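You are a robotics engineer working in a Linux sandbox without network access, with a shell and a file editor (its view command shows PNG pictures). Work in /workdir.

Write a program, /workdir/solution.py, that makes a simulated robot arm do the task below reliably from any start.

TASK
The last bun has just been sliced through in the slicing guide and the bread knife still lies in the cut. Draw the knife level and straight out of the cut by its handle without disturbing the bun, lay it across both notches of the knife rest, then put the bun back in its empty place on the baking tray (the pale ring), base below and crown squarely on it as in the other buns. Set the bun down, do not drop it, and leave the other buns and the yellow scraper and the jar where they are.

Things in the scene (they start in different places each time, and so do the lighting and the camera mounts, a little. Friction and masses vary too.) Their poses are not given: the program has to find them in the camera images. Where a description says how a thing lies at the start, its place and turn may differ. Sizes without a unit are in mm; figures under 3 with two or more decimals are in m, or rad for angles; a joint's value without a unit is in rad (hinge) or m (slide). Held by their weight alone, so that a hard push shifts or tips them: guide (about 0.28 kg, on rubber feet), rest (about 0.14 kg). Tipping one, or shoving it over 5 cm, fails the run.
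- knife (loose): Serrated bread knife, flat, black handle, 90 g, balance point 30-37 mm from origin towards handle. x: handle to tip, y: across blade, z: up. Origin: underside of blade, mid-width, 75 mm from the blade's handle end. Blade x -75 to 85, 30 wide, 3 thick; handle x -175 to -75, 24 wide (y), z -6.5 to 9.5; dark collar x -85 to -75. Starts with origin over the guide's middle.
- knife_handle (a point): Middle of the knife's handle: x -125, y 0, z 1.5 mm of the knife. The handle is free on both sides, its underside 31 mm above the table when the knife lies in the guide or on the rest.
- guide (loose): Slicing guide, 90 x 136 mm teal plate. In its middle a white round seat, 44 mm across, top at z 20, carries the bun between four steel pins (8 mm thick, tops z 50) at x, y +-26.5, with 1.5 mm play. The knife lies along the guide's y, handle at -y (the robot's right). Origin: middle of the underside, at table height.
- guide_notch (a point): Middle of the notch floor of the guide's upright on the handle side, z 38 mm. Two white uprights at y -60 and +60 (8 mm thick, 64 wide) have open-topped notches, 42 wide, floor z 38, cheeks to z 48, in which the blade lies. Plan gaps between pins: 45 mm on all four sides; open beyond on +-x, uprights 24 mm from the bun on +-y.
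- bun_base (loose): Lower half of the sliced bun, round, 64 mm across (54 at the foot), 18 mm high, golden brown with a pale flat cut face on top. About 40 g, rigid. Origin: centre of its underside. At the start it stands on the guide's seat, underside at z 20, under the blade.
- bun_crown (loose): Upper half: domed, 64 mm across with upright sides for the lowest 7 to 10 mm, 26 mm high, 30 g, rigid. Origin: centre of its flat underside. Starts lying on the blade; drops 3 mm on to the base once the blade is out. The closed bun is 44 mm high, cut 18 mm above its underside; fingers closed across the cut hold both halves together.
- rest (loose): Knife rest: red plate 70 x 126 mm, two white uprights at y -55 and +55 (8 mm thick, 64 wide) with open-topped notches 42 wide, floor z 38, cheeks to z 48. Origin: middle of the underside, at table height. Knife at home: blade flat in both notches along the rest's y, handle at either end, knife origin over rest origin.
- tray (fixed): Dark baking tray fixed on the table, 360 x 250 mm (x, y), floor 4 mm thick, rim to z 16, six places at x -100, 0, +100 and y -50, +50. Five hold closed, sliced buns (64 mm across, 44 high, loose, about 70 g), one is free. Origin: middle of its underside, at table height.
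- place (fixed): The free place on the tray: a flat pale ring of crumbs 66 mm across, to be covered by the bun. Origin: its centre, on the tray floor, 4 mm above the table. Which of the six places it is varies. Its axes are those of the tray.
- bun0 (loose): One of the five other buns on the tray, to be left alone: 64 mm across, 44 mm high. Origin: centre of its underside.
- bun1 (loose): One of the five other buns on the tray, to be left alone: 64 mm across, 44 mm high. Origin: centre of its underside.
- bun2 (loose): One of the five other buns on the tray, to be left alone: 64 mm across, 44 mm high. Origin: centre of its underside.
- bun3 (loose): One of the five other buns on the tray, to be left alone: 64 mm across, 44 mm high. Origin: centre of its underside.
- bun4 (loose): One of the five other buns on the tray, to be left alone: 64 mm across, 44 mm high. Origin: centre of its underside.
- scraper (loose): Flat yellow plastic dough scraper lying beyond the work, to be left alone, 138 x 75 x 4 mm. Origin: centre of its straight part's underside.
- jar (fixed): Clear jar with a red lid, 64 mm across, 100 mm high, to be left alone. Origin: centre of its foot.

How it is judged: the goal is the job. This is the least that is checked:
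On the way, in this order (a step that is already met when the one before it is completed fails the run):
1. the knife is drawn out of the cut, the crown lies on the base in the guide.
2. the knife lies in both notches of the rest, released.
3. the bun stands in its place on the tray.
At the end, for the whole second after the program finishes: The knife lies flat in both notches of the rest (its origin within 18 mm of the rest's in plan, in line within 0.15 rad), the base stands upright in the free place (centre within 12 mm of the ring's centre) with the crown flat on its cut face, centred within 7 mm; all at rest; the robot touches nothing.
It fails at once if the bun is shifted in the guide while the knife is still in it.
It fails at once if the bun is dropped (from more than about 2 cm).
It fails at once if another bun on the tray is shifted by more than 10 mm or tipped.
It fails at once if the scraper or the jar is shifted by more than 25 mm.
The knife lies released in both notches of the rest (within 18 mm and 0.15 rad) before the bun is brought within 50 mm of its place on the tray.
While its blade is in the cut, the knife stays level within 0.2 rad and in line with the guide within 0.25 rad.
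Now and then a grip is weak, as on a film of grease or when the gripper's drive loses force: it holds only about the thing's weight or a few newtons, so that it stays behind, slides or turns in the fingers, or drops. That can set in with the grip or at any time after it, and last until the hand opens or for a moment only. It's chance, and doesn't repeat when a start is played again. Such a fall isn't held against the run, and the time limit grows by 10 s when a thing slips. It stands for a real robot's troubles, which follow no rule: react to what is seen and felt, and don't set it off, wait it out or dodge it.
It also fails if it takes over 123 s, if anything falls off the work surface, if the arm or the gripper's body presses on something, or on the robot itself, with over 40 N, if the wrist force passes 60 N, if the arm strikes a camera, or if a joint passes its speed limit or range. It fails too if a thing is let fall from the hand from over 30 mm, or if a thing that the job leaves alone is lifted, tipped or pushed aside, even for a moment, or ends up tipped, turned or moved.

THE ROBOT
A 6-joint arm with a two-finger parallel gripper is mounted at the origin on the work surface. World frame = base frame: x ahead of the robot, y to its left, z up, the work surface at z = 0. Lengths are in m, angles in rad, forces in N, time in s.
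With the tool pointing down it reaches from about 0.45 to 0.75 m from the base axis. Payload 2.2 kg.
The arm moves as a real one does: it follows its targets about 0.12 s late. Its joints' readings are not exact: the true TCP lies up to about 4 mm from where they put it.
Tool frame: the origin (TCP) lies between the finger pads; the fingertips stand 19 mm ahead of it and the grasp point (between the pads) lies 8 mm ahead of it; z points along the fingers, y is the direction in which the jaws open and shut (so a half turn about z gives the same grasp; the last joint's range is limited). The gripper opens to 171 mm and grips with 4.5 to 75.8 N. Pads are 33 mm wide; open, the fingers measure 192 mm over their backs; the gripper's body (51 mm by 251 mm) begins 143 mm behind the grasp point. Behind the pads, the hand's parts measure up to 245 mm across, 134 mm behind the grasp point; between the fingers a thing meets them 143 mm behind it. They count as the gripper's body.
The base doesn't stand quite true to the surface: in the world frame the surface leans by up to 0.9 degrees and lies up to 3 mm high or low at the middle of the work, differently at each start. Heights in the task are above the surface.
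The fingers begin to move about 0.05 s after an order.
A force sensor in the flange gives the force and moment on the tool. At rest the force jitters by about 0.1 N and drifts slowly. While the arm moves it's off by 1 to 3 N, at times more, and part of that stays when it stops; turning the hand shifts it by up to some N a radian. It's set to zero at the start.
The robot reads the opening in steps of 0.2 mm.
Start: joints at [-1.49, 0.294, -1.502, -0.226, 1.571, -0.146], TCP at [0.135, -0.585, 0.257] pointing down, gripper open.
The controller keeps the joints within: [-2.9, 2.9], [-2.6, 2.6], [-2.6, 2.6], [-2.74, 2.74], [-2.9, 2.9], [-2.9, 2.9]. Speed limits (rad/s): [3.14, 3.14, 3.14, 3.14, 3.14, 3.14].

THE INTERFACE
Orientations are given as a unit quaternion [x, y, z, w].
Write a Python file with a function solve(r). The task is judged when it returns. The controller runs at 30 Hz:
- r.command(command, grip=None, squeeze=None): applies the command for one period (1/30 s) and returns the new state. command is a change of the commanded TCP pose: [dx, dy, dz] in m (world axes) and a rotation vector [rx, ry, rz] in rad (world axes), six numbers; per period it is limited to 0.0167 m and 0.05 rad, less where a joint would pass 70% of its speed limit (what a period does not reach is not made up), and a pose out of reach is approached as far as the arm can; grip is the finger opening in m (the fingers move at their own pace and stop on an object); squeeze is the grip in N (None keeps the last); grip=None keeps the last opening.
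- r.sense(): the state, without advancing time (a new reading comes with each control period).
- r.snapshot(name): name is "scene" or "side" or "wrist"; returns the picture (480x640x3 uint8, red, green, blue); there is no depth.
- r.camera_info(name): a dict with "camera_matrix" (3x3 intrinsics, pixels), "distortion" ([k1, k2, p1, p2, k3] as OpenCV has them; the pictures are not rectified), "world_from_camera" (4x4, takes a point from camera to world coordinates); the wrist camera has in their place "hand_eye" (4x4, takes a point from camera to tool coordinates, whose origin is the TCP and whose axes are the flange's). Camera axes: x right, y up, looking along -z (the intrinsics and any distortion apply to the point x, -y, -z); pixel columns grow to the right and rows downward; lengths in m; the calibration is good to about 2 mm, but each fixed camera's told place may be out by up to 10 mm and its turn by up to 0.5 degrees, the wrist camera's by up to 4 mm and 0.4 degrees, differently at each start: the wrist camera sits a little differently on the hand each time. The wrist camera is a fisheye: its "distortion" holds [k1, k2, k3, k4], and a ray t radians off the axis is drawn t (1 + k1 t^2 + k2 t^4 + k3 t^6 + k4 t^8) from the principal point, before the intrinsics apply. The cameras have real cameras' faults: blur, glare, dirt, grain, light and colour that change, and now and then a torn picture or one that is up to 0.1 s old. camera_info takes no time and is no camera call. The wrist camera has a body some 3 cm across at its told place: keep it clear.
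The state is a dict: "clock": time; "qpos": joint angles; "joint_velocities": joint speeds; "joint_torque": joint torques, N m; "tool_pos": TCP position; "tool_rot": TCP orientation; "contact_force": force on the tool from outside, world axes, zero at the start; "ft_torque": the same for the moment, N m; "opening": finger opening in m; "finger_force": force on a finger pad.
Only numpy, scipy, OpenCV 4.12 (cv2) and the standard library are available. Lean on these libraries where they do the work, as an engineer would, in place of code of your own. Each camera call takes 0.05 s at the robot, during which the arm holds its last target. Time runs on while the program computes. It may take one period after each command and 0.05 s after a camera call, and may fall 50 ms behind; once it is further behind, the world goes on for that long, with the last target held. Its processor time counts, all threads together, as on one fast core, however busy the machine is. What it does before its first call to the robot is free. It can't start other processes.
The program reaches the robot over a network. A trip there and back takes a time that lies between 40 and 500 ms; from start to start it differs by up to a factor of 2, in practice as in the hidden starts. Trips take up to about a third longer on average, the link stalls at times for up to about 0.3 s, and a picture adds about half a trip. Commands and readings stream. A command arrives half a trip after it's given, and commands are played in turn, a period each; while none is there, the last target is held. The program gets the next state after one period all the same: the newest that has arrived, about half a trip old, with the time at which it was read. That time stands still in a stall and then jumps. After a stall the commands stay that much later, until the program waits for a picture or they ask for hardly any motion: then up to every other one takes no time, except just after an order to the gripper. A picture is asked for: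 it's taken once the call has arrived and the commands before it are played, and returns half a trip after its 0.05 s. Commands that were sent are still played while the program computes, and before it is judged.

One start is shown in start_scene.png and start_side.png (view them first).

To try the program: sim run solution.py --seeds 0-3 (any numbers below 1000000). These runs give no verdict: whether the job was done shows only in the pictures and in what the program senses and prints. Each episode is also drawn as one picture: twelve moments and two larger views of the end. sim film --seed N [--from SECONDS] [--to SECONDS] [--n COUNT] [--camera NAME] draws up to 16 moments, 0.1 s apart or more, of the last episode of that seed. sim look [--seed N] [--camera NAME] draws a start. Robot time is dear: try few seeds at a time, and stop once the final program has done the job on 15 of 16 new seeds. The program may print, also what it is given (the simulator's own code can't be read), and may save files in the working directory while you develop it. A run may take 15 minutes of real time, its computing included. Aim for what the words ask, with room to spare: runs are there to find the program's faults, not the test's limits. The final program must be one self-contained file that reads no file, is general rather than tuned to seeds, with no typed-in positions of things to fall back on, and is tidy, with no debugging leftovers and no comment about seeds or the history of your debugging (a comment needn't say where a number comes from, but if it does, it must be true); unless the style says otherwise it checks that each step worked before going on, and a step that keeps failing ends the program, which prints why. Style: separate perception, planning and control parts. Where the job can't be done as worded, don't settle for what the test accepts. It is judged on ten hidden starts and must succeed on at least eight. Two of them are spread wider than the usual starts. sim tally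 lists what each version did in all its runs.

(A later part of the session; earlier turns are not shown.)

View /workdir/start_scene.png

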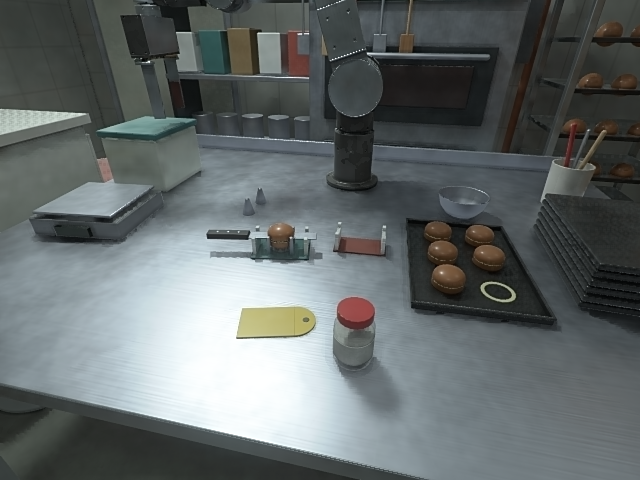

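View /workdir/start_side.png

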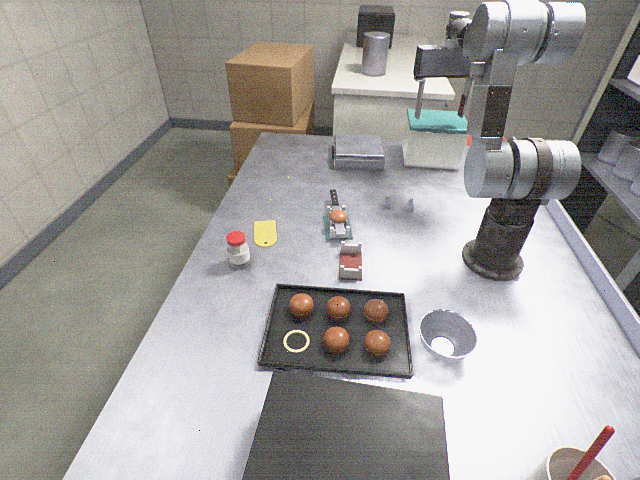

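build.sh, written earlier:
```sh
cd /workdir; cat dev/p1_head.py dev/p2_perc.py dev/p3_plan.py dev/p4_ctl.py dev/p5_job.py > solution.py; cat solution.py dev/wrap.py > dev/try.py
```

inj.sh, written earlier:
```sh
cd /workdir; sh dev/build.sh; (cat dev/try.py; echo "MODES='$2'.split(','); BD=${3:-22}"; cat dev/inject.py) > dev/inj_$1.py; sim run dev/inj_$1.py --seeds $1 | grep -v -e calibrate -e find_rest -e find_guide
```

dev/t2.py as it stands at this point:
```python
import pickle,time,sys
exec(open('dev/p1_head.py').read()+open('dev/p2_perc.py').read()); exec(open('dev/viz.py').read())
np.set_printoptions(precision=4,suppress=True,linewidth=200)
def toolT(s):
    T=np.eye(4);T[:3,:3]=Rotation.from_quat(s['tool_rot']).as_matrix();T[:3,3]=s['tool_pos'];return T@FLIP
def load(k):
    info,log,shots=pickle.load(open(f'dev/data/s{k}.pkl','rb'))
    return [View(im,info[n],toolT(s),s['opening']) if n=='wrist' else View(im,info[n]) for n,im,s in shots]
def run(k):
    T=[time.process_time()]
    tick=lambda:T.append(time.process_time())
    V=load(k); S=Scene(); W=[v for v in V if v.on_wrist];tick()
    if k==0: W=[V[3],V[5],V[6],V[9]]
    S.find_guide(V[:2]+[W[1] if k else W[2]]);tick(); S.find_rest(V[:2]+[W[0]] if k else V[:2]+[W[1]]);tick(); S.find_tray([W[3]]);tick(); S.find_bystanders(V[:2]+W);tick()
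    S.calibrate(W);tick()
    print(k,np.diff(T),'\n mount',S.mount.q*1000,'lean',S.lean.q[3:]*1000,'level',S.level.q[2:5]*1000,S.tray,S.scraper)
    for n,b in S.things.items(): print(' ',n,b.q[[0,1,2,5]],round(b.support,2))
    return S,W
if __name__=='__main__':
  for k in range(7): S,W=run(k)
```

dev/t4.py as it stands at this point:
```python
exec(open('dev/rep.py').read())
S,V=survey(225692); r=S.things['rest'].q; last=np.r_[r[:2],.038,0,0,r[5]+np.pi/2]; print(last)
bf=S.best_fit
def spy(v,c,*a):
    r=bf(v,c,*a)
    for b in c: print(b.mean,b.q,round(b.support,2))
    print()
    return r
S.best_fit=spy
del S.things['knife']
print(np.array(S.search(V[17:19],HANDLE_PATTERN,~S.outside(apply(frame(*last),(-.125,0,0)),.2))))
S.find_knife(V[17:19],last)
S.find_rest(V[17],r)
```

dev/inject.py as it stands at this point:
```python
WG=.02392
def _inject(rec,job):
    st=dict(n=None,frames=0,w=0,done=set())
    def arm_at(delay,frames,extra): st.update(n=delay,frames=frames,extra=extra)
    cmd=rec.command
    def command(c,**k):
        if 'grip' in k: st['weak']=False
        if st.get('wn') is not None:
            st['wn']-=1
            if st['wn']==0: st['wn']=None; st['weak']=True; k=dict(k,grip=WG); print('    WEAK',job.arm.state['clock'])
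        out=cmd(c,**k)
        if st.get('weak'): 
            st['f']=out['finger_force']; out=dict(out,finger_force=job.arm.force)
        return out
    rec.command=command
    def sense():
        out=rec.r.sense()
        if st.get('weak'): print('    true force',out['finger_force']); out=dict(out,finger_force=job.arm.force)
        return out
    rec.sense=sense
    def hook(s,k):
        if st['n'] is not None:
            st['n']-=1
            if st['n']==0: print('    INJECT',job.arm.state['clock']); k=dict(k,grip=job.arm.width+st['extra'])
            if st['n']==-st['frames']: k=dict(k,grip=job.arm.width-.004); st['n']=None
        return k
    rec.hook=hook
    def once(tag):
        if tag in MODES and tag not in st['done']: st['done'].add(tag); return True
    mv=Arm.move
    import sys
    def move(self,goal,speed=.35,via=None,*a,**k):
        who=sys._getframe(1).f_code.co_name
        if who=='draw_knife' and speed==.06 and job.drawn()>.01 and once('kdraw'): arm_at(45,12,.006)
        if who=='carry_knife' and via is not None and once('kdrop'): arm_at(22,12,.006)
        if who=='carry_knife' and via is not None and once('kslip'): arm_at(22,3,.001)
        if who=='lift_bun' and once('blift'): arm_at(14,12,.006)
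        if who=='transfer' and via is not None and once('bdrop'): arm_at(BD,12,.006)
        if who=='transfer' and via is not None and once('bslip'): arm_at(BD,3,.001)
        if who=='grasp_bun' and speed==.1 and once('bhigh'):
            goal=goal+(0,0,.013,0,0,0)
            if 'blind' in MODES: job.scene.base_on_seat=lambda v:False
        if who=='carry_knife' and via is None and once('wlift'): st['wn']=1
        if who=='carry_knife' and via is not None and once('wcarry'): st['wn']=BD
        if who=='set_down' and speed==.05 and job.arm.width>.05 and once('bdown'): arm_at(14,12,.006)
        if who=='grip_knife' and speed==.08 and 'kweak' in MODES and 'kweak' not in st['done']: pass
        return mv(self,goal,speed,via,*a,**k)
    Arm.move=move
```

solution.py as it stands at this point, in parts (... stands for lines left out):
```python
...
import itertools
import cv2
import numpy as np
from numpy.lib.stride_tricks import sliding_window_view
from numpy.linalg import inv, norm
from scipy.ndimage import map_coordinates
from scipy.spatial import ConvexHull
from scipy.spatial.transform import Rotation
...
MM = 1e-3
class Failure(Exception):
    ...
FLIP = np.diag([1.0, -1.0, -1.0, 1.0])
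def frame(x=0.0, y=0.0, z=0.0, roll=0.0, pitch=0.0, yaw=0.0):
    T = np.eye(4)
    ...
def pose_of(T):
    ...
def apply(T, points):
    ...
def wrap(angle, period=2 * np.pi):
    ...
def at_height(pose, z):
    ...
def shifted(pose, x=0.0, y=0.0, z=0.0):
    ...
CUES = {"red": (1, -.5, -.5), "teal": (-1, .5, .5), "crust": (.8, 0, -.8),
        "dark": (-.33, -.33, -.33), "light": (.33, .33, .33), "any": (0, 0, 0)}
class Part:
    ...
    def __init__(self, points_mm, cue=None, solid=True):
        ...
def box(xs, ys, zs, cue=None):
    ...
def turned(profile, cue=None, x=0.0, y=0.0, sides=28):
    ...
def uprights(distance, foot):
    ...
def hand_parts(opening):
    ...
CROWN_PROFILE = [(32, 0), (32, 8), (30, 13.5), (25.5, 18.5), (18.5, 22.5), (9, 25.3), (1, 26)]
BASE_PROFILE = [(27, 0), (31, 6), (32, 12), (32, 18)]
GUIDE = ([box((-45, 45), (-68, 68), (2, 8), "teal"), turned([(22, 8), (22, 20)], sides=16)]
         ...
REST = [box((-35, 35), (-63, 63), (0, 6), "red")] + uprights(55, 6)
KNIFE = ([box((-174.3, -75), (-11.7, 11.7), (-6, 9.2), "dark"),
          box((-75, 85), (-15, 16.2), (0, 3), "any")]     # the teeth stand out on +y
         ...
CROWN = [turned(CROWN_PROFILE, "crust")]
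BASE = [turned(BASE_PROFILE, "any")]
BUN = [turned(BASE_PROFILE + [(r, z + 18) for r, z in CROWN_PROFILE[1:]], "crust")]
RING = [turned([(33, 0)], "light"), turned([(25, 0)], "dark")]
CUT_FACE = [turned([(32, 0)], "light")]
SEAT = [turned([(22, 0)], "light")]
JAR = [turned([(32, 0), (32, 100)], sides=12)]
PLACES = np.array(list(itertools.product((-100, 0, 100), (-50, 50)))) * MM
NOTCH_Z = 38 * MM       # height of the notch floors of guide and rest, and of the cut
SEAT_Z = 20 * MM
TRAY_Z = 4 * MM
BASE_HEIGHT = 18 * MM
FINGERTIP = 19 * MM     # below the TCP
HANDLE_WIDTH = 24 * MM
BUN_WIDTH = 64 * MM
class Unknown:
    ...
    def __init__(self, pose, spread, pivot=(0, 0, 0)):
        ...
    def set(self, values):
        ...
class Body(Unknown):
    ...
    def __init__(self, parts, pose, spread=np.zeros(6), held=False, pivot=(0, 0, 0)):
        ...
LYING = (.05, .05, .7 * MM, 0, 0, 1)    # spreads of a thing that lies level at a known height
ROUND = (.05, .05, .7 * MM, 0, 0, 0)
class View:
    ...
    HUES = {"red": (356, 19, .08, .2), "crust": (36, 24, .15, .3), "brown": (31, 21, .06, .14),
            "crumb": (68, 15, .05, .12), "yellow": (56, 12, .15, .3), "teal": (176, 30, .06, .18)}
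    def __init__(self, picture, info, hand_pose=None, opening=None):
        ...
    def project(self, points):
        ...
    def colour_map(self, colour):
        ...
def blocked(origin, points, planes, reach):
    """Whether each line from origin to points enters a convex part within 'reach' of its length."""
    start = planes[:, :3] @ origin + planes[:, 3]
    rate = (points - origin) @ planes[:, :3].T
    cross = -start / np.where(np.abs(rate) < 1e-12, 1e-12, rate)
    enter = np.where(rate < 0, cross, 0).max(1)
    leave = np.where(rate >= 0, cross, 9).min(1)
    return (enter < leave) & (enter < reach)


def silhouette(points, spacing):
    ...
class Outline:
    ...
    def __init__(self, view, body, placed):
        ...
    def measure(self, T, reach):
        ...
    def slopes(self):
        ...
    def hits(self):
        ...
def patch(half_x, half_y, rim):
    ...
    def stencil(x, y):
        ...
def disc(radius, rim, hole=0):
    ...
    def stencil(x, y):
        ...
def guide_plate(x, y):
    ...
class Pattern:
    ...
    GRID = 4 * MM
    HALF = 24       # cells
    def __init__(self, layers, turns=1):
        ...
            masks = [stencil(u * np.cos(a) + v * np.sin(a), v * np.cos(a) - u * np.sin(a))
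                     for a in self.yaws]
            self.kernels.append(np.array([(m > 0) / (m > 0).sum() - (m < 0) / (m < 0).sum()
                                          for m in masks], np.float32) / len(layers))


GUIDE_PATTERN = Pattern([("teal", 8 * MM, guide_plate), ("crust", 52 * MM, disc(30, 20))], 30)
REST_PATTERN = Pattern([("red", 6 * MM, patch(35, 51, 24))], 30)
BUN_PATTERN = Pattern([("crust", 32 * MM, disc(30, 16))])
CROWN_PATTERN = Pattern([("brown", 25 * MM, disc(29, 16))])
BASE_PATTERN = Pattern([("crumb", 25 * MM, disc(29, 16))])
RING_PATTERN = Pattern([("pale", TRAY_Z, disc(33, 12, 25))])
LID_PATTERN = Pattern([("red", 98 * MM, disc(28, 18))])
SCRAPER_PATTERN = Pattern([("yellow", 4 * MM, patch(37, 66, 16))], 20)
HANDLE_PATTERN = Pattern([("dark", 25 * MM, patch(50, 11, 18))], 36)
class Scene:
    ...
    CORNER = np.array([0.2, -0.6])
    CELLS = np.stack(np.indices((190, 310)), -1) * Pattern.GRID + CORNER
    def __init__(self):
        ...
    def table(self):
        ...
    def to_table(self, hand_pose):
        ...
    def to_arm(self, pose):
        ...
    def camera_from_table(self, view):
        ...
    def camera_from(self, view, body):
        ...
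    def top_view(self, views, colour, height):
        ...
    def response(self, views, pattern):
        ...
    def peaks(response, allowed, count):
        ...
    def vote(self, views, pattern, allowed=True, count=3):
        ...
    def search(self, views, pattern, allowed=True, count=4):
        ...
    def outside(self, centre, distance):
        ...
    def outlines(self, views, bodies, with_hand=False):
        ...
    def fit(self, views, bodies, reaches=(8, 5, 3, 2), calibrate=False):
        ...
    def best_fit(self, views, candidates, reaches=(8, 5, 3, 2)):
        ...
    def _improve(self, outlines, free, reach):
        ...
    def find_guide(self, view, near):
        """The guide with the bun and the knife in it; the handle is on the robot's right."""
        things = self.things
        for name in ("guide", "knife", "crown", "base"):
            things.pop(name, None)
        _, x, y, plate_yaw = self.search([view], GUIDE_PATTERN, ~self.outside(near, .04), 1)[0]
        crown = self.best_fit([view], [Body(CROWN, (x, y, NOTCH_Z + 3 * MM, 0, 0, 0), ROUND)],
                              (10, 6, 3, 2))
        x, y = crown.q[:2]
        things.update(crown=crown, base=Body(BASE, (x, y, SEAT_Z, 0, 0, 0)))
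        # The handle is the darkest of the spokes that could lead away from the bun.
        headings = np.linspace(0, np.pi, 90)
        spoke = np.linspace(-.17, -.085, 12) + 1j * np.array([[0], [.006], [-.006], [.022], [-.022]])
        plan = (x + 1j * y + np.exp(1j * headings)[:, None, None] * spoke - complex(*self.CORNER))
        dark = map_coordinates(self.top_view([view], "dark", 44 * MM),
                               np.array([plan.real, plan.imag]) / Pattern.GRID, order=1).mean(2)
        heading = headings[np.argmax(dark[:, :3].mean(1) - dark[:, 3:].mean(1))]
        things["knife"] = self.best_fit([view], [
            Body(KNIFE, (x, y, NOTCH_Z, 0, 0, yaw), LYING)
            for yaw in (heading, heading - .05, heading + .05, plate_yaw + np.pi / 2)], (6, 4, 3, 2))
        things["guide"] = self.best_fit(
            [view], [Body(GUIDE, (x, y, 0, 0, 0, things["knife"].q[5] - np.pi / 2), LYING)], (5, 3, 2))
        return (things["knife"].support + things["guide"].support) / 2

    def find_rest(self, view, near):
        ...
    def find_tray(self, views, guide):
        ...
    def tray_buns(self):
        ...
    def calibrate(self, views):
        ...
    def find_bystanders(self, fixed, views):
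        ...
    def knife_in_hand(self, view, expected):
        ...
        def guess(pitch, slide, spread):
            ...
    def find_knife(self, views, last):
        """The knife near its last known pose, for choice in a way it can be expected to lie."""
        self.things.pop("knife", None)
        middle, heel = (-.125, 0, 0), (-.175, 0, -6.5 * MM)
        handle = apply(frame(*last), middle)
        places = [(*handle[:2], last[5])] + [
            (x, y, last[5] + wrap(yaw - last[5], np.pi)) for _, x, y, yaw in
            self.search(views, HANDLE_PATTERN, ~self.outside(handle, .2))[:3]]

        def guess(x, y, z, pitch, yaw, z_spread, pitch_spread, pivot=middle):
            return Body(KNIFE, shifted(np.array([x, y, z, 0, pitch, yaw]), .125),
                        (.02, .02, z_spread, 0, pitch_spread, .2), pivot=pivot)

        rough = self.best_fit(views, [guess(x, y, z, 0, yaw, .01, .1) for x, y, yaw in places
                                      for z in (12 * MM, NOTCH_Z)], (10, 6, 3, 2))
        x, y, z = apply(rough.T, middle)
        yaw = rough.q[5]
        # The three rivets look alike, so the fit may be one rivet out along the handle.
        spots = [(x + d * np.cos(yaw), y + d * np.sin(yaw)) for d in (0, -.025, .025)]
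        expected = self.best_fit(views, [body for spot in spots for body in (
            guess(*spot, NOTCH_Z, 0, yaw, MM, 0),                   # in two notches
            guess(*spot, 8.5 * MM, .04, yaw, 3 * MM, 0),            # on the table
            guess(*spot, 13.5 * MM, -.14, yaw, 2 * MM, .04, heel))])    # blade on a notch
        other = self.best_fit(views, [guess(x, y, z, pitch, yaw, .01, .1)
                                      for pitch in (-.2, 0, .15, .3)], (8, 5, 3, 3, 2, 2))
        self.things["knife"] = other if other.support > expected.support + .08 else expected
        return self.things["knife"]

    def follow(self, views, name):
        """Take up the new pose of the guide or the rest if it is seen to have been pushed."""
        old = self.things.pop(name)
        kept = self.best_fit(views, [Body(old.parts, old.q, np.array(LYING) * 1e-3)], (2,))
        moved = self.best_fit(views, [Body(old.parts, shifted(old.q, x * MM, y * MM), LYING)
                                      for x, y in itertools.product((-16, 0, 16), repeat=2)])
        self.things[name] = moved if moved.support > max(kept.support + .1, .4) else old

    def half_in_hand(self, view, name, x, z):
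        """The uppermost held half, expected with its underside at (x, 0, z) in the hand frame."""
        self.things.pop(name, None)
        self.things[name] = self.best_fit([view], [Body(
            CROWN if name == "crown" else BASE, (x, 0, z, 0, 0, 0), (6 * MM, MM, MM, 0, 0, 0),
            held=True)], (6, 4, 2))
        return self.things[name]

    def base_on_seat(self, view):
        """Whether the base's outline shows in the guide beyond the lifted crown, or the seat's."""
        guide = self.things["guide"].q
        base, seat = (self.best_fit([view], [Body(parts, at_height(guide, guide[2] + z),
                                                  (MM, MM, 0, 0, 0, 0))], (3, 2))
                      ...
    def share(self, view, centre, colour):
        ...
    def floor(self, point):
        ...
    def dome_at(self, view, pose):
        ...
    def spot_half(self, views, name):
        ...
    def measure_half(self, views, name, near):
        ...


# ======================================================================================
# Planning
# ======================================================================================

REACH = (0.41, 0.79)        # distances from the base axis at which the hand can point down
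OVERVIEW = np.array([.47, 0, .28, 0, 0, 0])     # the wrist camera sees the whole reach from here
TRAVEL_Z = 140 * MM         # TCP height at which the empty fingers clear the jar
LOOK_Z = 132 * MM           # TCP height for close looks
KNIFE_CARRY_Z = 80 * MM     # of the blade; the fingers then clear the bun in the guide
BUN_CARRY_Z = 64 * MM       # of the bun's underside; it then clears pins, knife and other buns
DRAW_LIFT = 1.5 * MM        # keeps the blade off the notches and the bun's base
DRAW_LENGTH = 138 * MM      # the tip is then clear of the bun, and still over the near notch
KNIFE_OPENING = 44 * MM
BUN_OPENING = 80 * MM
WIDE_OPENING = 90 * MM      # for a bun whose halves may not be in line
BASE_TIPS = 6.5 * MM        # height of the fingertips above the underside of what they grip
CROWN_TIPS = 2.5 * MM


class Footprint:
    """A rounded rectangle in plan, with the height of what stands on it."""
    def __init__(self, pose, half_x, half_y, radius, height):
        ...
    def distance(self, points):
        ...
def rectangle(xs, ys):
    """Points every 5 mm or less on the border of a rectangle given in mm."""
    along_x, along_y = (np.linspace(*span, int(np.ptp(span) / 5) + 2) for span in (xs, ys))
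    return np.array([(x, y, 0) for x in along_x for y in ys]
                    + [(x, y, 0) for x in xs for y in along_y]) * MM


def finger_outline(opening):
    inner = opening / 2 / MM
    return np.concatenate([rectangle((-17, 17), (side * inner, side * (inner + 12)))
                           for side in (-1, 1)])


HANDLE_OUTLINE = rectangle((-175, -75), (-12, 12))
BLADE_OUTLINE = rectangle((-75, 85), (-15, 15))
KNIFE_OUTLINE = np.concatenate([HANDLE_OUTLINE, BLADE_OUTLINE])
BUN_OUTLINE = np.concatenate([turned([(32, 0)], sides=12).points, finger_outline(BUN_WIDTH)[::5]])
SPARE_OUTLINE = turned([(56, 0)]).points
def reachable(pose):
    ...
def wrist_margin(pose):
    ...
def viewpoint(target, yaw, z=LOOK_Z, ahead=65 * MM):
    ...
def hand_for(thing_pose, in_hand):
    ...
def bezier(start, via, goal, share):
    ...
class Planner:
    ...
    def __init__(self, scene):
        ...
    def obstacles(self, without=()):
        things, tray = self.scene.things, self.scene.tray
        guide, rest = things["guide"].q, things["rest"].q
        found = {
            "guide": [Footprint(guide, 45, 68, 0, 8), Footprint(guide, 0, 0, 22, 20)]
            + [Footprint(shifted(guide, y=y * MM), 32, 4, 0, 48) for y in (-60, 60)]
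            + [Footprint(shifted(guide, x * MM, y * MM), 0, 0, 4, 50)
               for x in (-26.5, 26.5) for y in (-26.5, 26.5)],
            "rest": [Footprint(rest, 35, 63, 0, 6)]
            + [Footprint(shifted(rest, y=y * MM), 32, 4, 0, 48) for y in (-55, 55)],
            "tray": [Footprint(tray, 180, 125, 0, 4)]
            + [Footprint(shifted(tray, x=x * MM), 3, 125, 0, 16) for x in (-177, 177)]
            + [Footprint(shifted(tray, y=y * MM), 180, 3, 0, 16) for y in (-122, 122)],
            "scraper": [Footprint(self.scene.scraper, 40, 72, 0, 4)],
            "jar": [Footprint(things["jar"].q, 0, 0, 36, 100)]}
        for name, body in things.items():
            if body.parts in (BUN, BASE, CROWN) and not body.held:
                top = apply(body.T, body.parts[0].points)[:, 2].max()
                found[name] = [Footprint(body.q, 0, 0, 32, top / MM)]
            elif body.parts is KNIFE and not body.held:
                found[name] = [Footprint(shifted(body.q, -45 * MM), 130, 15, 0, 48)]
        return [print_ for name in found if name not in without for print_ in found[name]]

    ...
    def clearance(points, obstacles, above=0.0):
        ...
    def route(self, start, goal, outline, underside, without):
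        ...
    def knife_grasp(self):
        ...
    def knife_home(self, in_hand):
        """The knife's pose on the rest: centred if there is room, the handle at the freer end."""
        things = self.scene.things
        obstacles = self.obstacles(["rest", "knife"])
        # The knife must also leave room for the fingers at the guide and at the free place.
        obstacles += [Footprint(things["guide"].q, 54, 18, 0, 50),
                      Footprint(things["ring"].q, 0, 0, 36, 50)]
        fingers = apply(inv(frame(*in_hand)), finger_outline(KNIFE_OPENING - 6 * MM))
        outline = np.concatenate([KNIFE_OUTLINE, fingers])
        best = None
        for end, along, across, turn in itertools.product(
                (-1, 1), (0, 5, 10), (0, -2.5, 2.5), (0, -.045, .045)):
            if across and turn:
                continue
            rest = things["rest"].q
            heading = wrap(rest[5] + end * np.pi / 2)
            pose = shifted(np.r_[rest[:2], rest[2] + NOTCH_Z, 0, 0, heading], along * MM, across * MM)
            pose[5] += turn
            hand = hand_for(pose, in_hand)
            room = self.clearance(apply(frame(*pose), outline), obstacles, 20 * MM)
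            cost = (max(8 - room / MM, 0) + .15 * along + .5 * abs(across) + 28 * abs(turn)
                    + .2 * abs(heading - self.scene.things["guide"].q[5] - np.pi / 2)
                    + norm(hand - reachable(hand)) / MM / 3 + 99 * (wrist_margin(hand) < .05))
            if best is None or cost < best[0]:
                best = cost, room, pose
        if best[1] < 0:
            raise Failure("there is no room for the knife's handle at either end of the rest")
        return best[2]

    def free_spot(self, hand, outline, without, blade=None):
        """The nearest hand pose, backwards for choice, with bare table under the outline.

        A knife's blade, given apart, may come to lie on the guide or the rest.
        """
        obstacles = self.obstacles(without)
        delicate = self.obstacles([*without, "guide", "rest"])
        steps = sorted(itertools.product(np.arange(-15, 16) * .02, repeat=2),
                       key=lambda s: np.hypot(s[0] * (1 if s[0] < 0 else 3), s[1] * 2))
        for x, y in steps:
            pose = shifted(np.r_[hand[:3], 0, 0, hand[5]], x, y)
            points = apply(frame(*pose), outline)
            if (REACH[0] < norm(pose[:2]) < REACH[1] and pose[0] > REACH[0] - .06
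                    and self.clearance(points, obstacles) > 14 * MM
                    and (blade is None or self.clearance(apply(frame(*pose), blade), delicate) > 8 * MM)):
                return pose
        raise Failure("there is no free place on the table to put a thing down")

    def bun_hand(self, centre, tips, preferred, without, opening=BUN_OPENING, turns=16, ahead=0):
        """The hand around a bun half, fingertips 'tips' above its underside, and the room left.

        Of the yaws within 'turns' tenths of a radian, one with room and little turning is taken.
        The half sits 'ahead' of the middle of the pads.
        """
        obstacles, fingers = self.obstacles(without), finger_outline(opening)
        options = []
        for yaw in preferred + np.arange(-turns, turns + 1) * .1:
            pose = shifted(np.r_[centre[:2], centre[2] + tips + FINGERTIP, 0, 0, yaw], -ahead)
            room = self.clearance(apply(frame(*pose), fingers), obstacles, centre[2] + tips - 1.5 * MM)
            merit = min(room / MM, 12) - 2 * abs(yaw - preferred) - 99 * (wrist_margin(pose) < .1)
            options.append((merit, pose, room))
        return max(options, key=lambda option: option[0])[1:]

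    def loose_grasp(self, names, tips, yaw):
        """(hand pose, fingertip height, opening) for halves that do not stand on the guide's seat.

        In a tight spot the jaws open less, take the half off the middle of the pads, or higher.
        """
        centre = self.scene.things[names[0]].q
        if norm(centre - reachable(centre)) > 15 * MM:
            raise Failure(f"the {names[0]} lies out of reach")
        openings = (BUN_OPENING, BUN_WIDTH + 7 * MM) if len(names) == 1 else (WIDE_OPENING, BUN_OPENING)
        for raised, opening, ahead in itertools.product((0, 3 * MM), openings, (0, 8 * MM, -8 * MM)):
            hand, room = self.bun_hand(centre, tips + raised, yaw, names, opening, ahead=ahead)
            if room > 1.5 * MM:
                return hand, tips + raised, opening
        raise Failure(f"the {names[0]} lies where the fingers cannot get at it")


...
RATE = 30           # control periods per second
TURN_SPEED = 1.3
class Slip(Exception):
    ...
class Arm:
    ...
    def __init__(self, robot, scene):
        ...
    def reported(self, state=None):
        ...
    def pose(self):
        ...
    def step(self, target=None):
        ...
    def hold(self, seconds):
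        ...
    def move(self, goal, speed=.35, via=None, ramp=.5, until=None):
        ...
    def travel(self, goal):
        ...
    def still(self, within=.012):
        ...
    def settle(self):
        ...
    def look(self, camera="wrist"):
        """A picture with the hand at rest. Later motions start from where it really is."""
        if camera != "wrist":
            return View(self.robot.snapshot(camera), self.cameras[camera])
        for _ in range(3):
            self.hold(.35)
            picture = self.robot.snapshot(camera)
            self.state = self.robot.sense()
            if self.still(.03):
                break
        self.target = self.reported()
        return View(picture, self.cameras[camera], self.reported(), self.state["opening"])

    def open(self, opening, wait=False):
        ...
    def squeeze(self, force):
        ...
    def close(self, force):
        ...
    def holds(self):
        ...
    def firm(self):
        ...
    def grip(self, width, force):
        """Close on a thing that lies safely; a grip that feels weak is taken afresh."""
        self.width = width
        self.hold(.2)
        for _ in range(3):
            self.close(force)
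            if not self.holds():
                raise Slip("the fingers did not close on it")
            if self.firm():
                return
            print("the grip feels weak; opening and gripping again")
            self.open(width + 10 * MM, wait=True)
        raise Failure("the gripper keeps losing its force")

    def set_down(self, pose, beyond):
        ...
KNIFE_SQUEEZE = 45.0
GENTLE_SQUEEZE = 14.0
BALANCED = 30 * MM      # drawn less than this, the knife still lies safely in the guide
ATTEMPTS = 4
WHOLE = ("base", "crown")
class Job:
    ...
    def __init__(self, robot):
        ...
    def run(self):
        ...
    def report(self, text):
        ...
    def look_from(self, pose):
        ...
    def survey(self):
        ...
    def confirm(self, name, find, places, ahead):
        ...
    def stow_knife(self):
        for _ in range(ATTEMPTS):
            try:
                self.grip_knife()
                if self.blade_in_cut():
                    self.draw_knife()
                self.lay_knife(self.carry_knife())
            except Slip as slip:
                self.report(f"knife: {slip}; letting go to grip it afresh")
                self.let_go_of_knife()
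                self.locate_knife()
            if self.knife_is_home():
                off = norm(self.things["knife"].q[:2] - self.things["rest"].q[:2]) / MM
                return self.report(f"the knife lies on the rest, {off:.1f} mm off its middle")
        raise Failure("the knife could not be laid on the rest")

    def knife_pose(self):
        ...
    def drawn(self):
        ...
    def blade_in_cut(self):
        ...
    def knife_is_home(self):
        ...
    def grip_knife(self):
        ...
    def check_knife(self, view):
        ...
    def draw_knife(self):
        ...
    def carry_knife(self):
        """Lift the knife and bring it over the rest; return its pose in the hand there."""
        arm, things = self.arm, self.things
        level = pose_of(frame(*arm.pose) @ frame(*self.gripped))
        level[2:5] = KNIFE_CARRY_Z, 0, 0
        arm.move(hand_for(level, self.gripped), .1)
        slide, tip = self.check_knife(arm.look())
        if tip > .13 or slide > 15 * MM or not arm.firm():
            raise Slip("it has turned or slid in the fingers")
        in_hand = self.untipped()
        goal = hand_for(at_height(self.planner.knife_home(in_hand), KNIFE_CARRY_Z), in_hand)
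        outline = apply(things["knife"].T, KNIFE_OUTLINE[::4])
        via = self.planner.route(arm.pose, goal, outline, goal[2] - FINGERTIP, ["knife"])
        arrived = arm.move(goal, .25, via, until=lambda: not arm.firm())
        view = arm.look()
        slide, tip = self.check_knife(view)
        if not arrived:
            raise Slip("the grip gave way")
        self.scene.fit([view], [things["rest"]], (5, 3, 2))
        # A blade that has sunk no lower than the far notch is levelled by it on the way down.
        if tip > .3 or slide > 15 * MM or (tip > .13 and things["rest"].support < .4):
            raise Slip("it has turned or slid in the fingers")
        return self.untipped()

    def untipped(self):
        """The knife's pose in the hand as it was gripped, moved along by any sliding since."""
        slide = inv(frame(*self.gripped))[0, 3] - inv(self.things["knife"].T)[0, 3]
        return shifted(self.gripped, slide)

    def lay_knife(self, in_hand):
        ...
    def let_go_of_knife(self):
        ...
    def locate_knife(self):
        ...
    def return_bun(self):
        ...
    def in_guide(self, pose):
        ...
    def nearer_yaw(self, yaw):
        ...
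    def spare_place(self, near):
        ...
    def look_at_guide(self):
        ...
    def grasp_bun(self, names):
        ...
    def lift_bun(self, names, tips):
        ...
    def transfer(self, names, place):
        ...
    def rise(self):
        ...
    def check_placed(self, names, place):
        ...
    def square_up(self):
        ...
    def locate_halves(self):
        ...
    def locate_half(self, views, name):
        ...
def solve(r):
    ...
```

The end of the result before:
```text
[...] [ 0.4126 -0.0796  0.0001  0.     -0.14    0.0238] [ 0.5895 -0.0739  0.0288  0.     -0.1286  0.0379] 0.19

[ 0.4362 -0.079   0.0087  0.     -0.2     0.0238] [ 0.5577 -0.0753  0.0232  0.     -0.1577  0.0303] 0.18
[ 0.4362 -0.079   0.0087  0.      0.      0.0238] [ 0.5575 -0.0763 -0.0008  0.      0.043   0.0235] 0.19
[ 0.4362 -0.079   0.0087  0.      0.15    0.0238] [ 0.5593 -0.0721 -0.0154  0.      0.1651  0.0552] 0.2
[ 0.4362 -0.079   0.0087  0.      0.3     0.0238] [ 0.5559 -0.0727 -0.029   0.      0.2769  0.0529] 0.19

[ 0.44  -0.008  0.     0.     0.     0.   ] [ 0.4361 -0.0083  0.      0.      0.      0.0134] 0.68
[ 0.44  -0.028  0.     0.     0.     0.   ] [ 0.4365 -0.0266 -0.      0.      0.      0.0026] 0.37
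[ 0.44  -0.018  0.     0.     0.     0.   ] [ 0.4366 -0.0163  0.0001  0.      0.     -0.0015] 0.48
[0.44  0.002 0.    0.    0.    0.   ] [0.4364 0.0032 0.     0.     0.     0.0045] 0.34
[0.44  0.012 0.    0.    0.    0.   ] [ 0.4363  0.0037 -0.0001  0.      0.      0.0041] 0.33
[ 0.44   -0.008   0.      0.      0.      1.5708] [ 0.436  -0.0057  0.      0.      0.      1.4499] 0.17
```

```bash
cd /workdir; python3 - <<'E'
def sub(p,*pairs):
    s=open(p).read()
    for a,b in pairs:
        assert a in s,(p,a); s=s.replace(a,b)
    open(p,'w').write(s)
p='dev/p2_perc.py'; s=open(p).read()
a=s.index('    def follow'); b=s.index('    def half_in_hand')
s=s[:a]+'''    def follow(self, views, name):
        """Fit the guide or the rest again, searching around it if it seems to have been pushed."""
        old = self.things.pop(name)
        best = self.best_fit(views, [Body(old.parts, old.q, LYING)], (5, 3, 2))
        if best.support < .5 and self.outlines(views, [old]):
            pattern = REST_PATTERN if name == "rest" else PLATE_PATTERN
            starts = [shifted(np.r_[x, y, old.q[2:5], old.q[5] + wrap(yaw - old.q[5], np.pi)], y=dy)
                      for _, x, y, yaw in self.search(views, pattern, ~self.outside(old.q, .06), 1)
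                      for dy in np.linspace(-.02, .02, 5)]
            moved = self.best_fit(views, [Body(old.parts, q, LYING) for q in starts])
            if moved.support > best.support + .1:
                best = moved
        self.things[name] = best if best.support > .35 else old
        return best.support > .35

'''+s[b:]
open(p,'w').write(s)
sub(p,("REST_PATTERN =",'PLATE_PATTERN = Pattern([("teal", 8 * MM, guide_plate)], 30)\nREST_PATTERN ='),
("~self.outside(handle, .2))[:3]]","~self.outside(handle, .2), 8)]"),
('''        rough = self.best_fit(views, [guess(x, y, z, 0, yaw, .01, .1) for x, y, yaw in places
                                      for z in (12 * MM, NOTCH_Z)], (10, 6, 3, 2))''','''        rough = self.best_fit(views, [guess(x, y, z, 0, yaw, .01, .1) for x, y, yaw in places
                                      for z in (12 * MM, NOTCH_Z)], (10, 5, 3))'''),
# long lines
('''"""Whether each line from origin to points enters a convex part within 'reach' of its length."""''','''"""Whether the lines from origin to points enter a convex part by the share 'reach'."""'''),
)
sub('dev/p5_job.py',('''        if not arrived:
            raise Slip("the grip gave way")
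        self.scene.fit([view], [things["rest"]], (5, 3, 2))
        # A blade that has sunk no lower than the far notch is levelled by it on the way down.
        if tip > .3 or slide > 15 * MM or (tip > .13 and things["rest"].support < .4):
            raise Slip("it has turned or slid in the fingers")
''','''        # A blade that has sunk no lower than the far notch is levelled by it on the way down.
        if not arrived or tip > .3 or slide > 15 * MM:
            raise Slip("the grip gave way on the way to the rest")
        before = things["rest"].q
        seen = self.scene.follow([view], "rest")
        if tip > .13 and (not seen or norm(things["rest"].q[:2] - before[:2]) > 4 * MM):
            raise Slip("its hanging tip has run into the rest")
        if not seen:
            self.find_rest_beside_knife()
'''),
('''    def untipped(self):''','''    def find_rest_beside_knife(self):
        """Look at the rest again with the held knife moved aside."""
        arm = self.arm
        over = arm.pose
        arm.move(shifted(over, -.06), .15)
        seen = self.scene.follow([arm.look()], "rest")
        arm.move(over, .15)
        if not seen:
            raise Slip("the rest cannot be made out under it")

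    def untipped(self):'''))
sub('dev/p5_job.py',("find_rest_beside_knife","look_again_at_rest"),("with the held knife moved aside","with the hand drawn back, which also moves any glare"))
sub('dev/p4_ctl.py',('''        for _ in range(3):
            self.close(force)''','''        for _ in range(5):
            self.close(force)'''))
sub('dev/p3_plan.py',("[print_ for name in found if name not in without for print_ in found[name]]","[area for name in found if name not in without for area in found[name]]"),
('''            pose = shifted(np.r_[rest[:2], rest[2] + NOTCH_Z, 0, 0, heading], along * MM, across * MM)
''','''            pose = np.r_[rest[:2], rest[2] + NOTCH_Z, 0, 0, heading]
            pose = shifted(pose, along * MM, across * MM)
'''),('self.scene.things["guide"].q[5] - np.pi','things["guide"].q[5] - np.pi'),
('''            if (REACH[0] < norm(pose[:2]) < REACH[1] and pose[0] > REACH[0] - .06
                    and self.clearance(points, obstacles) > 14 * MM
                    and (blade is None or self.clearance(apply(frame(*pose), blade), delicate) > 8 * MM)):
                return pose
''','''            if (not REACH[0] < norm(pose[:2]) < REACH[1] or pose[0] < REACH[0] - .06
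                    or self.clearance(points, obstacles) < 14 * MM):
                continue
            if blade is None or self.clearance(apply(frame(*pose), blade), delicate) > 8 * MM:
                return pose
'''),
('''            pose = shifted(np.r_[centre[:2], centre[2] + tips + FINGERTIP, 0, 0, yaw], -ahead)
            room = self.clearance(apply(frame(*pose), fingers), obstacles, centre[2] + tips - 1.5 * MM)
''','''            pose = shifted(np.r_[centre[:2], tips_z + FINGERTIP, 0, 0, yaw], -ahead)
            room = self.clearance(apply(frame(*pose), fingers), obstacles, tips_z - 1.5 * MM)
'''),('''finger_outline(opening)
        options = []
        for yaw''','''finger_outline(opening)
        tips_z = centre[2] + tips
        options = []
        for yaw'''),
('''        openings = (BUN_OPENING, BUN_WIDTH + 7 * MM) if len(names) == 1 else (WIDE_OPENING, BUN_OPENING)
        for raised, opening, ahead in itertools.product((0, 3 * MM), openings, (0, 8 * MM, -8 * MM)):
''','''        openings = (BUN_OPENING, TIGHT_OPENING) if len(names) == 1 else (WIDE_OPENING, BUN_OPENING)
        for raised, opening, ahead in itertools.product((0, .003), openings, (0, .008, -.008)):
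'''),("WIDE_OPENING = 90","TIGHT_OPENING = 71 * MM\nWIDE_OPENING = 90"),
("# the wrist camera sees the whole reach from here","# from here the wrist camera sees the work area"))
E
sh dev/build.sh; awk 'length>100{print FNR": "$0}' solution.py; cat > dev/t4.py <<'E'
exec(open('dev/rep.py').read())
S,V=survey(225692); r=S.things['rest'].q; last=np.r_[r[:2],.038,0,0,r[5]+np.pi/2]; old=S.things['rest']
for vs in (V[11:13],V[17:19]):
    S.things['rest']=old; k=S.find_knife(vs,last); print(k.q,k.support,S.follow(vs,'rest'),S.things['rest'].q,S.things['rest'].support,S.follow(vs,'guide'),S.things['guide'].q)
S.things['rest']=old; S.knife_in_hand(V[15],np.array([.102,0,-.012,0,0,0])); print(S.follow([V[15]],'rest'),S.things['rest'].q)
for k,i in ((213759,10),(215061,10),(215157,10),(215064,10),(4,10)):
    S,V=survey(k); q=S.things['rest'].q; S.knife_in_hand(V[i],np.array([.102,0,-.0055,0,0,0])); print(S.follow([V[i]],'rest'),S.things['rest'].support,(S.things['rest'].q-q)*1000)
E
python3 dev/t4.py | grep -v votes
```

```text
476:         votes = sum(cv2.dilate(self.response([view], pattern)[0], np.ones((7, 7))) for view in views)
576:         spoke = np.linspace(-.17, -.085, 12) + 1j * np.array([[0], [.006], [-.006], [.022], [-.022]])
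583:             for yaw in (heading, heading - .05, heading + .05, plate_yaw + np.pi / 2)], (6, 4, 3, 2))
585:             [view], [Body(GUIDE, (x, y, 0, 0, 0, things["knife"].q[5] - np.pi / 2), LYING)], (5, 3, 2))
653:         knife = self.best_fit([view], [guess(0, 0, (2 * MM, .5 * MM, .3 * MM, 0, .002, .01))], (3, 2))
735:         for pose, half, z in ((self.things["guide"].q, (10, 10), SEAT_Z), (self.tray, (180, 125), TRAY_Z),
1407:         """Bring the handle down, unless the knife is lost or safe as it lies, and open the fingers."""
1428:         """Find the knife afresh from two sides, and the guide and rest, which it may have pushed."""
1451:                 return self.report(f"the bun stands in its place, {off:.1f} mm off the ring's centre")
1490:         view = self.look_from(viewpoint(guide.q, self.nearer_yaw(guide.q[5] + np.pi / 2), ahead=.02))
1501:         """Close the fingers on one half, or across the cut on both; return the fingertips' height."""
1579:             views.append(self.look_from(min(sides, key=lambda p: abs(norm(p[:2]) - np.mean(REACH)))))
[ 0.4979 -0.0408  0.0029  0.      0.04    1.3238] 0.6010358307599118 True [ 0.436  -0.0082  0.      0.      0.      0.0204] 0.670908668968324 True [ 0.6248 -0.0005 -0.0002  0.      0.      0.4967]
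[ 0.5064 -0.0303  0.0026  0.      0.04    1.4222] 0.7399594572143554 True [ 0.4356 -0.0083  0.0001  0.      0.      0.0137] 0.6820641712184446 True [ 0.6248 -0.0003 -0.0004  0.      0.      0.4961]
True [ 0.4362 -0.0083  0.0004  0.      0.      0.0242]
True 0.7498549346059125 [-0.4516  0.2656  0.0093  0.      0.     -2.1271]
True 0.5766476880039864 [-0.3271  0.5564 -0.0339  0.      0.     -2.2722]
True 0.7335551899081895 [-0.2616  0.8982  0.1949  0.      0.      1.5666]
True 0.7023114169258816 [-0.9306  0.4835 -0.1004  0.      0.     -3.0945]
True 0.6889264038360623 [-1.2375  1.6415  0.1446  0.      0.     -3.8141]
```

```bash
cd /workdir; python3 - <<'E'
def sub(p,*pairs):
    s=open(p).read()
    for a,b in pairs:
        assert a in s,(p,a); s=s.replace(a,b)
    open(p,'w').write(s)
sub('dev/p2_perc.py',
("np.ones((7, 7))) for view in views)","np.ones((7, 7)))\n                    for view in views)"),
("1j * np.array([[0], [.006], [-.006], [.022], [-.022]])","1j * np.c_[[0, 6, -6, 22, -22]] * MM"),
('''        things["knife"] = self.best_fit([view], [
            Body(KNIFE, (x, y, NOTCH_Z, 0, 0, yaw), LYING)
            for yaw in (heading, heading - .05, heading + .05, plate_yaw + np.pi / 2)], (6, 4, 3, 2))
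        things["guide"] = self.best_fit(
            [view], [Body(GUIDE, (x, y, 0, 0, 0, things["knife"].q[5] - np.pi / 2), LYING)], (5, 3, 2))
        return (things["knife"].support + things["guide"].support) / 2
''','''        knives = [Body(KNIFE, (x, y, NOTCH_Z, 0, 0, yaw), LYING)
                  for yaw in (heading, heading - .05, heading + .05, plate_yaw + np.pi / 2)]
        knife = things["knife"] = self.best_fit([view], knives, (6, 4, 3, 2))
        guide = things["guide"] = Body(GUIDE, (x, y, 0, 0, 0, knife.q[5] - np.pi / 2), LYING)
        self.fit([view], [guide], (5, 3, 2))
        return (knife.support + guide.support) / 2
'''),
('''        knife = self.best_fit([view], [guess(0, 0, (2 * MM, .5 * MM, .3 * MM, 0, .002, .01))], (3, 2))
''','''        knife = guess(0, 0, (2 * MM, .5 * MM, .3 * MM, 0, .002, .01))
        self.fit([view], [knife], (3, 2))
'''),
('''        for pose, half, z in ((self.things["guide"].q, (10, 10), SEAT_Z), (self.tray, (180, 125), TRAY_Z),
                              (self.things["guide"].q, (45, 68), 8 * MM),
                              (self.things["rest"].q, (35, 63), 6 * MM)):
''','''        guide, rest = self.things["guide"].q, self.things["rest"].q
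        for pose, half, z in ((guide, (10, 10), SEAT_Z), (guide, (45, 68), 8 * MM),
                              (rest, (35, 63), 6 * MM), (self.tray, (180, 125), TRAY_Z)):
'''))
sub('dev/p5_job.py',
("Bring the handle down, unless the knife is lost or safe as it lies, and open the fingers.","Bring the handle down, unless the knife is lost or lies safely, and open the fingers."),
("Find the knife afresh from two sides, and the guide and rest, which it may have pushed.","Find the knife afresh from two sides, and the guide and rest it may have pushed."),
("mm off the ring's centre","mm off centre"),("mm off its middle","mm off centre"),
('''        view = self.look_from(viewpoint(guide.q, self.nearer_yaw(guide.q[5] + np.pi / 2), ahead=.02))
''','''        yaw = self.nearer_yaw(guide.q[5] + np.pi / 2)
        view = self.look_from(viewpoint(guide.q, yaw, ahead=.02))
'''),
("Close the fingers on one half, or across the cut on both; return the fingertips' height.","Grip one half, or both across the cut; return the fingertips' height on them."),
('''            views.append(self.look_from(min(sides, key=lambda p: abs(norm(p[:2]) - np.mean(REACH)))))
''','''            sides.sort(key=lambda pose: abs(norm(pose[:2]) - np.mean(REACH)))
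            views.append(self.look_from(sides[0]))
'''))
sub('dev/inject.py',("        if who=='grip_knife' and","        if who=='rise' and once('unsq'): job.squared=False\n        if who=='grip_knife' and"))
E
sh dev/build.sh; awk 'length>100{print FNR": "$0}' solution.py; sh dev/inj.sh 4 bdown | grep -v knife_; sh dev/inj.sh 102 unsq,bhigh | grep -v knife_
```

```text
seed 4: ran (83.23 s, 2.71 s of it while the program computed)
  peaks (forces smoothed over 0.04 s; joint_speed as a share of its limit): {'wrist_N': 53.03, 'joint_speed': 0.45}
  printed:
          ring [0.448 0.279 0.   ] 0.93 rest [ 0.686 -0.04  -0.013] 0.69 knife [ 0.497 -0.104  1.57 ] 0.80 guide [ 0.497 -0.104 -0.002] 0.59
     12.6 s  found the guide, the knife, the rest and the free place
        17.4 close 0.0238 44.9
     23.1 s  the knife is out of the cut
        34.4 set_down True dz -1.8
     36.9 s  the knife lies on the rest, 0.9 mm off centre
        39.2 dome_at True 1.00
        39.2 look_at_guide [ 0.0652 -1.4511 38.0843] 0.67 0.58
        42.4 close 0.0638 14.0
        44.9 half_in_hand [-0.3159 -0.068 ] 0.44
        44.9 base_on_seat False 
        INJECT 48.025
     48.8 s  bun: it left the fingers on the way down; looking for it again
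        56.0 spot_half crown [0.416 0.272 0.    0.    0.    0.   ]
        56.0 measure_half crown [0.4196 0.2705 0.0222] ring [-27.9795  -8.2979  18.1481] 0.59
        62.5 close 0.0621 13.8
        64.5 half_in_hand [ 2.3946 -0.8981] 0.16
        70.3 set_down True dz 12.7
        74.8 measure_half crown [0.4488 0.2799 0.0041] ring [1.2164 1.083  0.034 ] 0.33
        74.8 dome_at False 0.17
        74.8 dome_at True 0.27
     74.8 s  bun: it is not as it should be where it was set down; looking for it again
        81.5 spot_half crown [0.412 0.32  0.    0.    0.    0.   ]
        81.5 measure_half crown [0.413  0.3204 0.004 ] ring [-34.6563  41.5378  -0.0073] 0.67
        81.5 spot_half base [0.44  0.248 0.    0.    0.    0.   ]
        81.5 measure_half base [0.4411 0.2483 0.0041] ring [ -6.5709 -30.5484   0.0166] 0.80
     81.5 s  stopping: the crown lies where the fingers cannot get at it
    record 228284
seed 4 drawn, picture: /workdir/pics/film_24_4.png
1 run
seed 102: ran (68.07 s, 2.13 s of it while the program computed)
  peaks (forces smoothed over 0.04 s; joint_speed as a share of its limit): {'wrist_N': 8.43, 'joint_speed': 0.35}
  printed:
          ring [0.583 0.28  0.   ] 0.92 rest [ 0.52  -0.174 -0.076] 0.56 knife [ 0.405 -0.126  1.365] 0.72 guide [ 0.404 -0.126 -0.204] 0.54
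     12.5 s  found the guide, the knife, the rest and the free place
        17.1 close 0.0238 45.0
     22.5 s  the knife is out of the cut
        32.7 set_down True dz -1.8
     35.0 s  the knife lies on the rest, 0.7 mm off centre
        37.1 dome_at True 1.00
        37.1 look_at_guide [ 0.051  -1.3    37.9852] 0.70 0.59
        40.2 close 0.0634 14.0
        42.4 half_in_hand [ 5.6241 -0.4878] 0.28
        42.4 base_on_seat True 
        47.0 set_down False dz 0.0
     47.0 s  bun: it did not come up whole and firmly held; looking for it again
        50.0 dome_at True 0.99
        50.0 look_at_guide [ 0.4371 -1.1055 38.0303] 0.69 0.60
        53.2 close 0.0638 14.0
        55.5 half_in_hand [-0.0689 -0.1848] 0.45
        55.5 base_on_seat False 
        62.7 set_down True dz 0.3
        66.5 measure_half crown [0.5848 0.2783 0.022 ] ring [ 1.5051 -1.3508 17.94  ] 0.56
        66.5 dome_at True 0.96
     66.5 s  the bun stands in its place, 2.0 mm off centre
    record 229576
seed 102 drawn, picture: /workdir/pics/film_25_102.png
1 run
```

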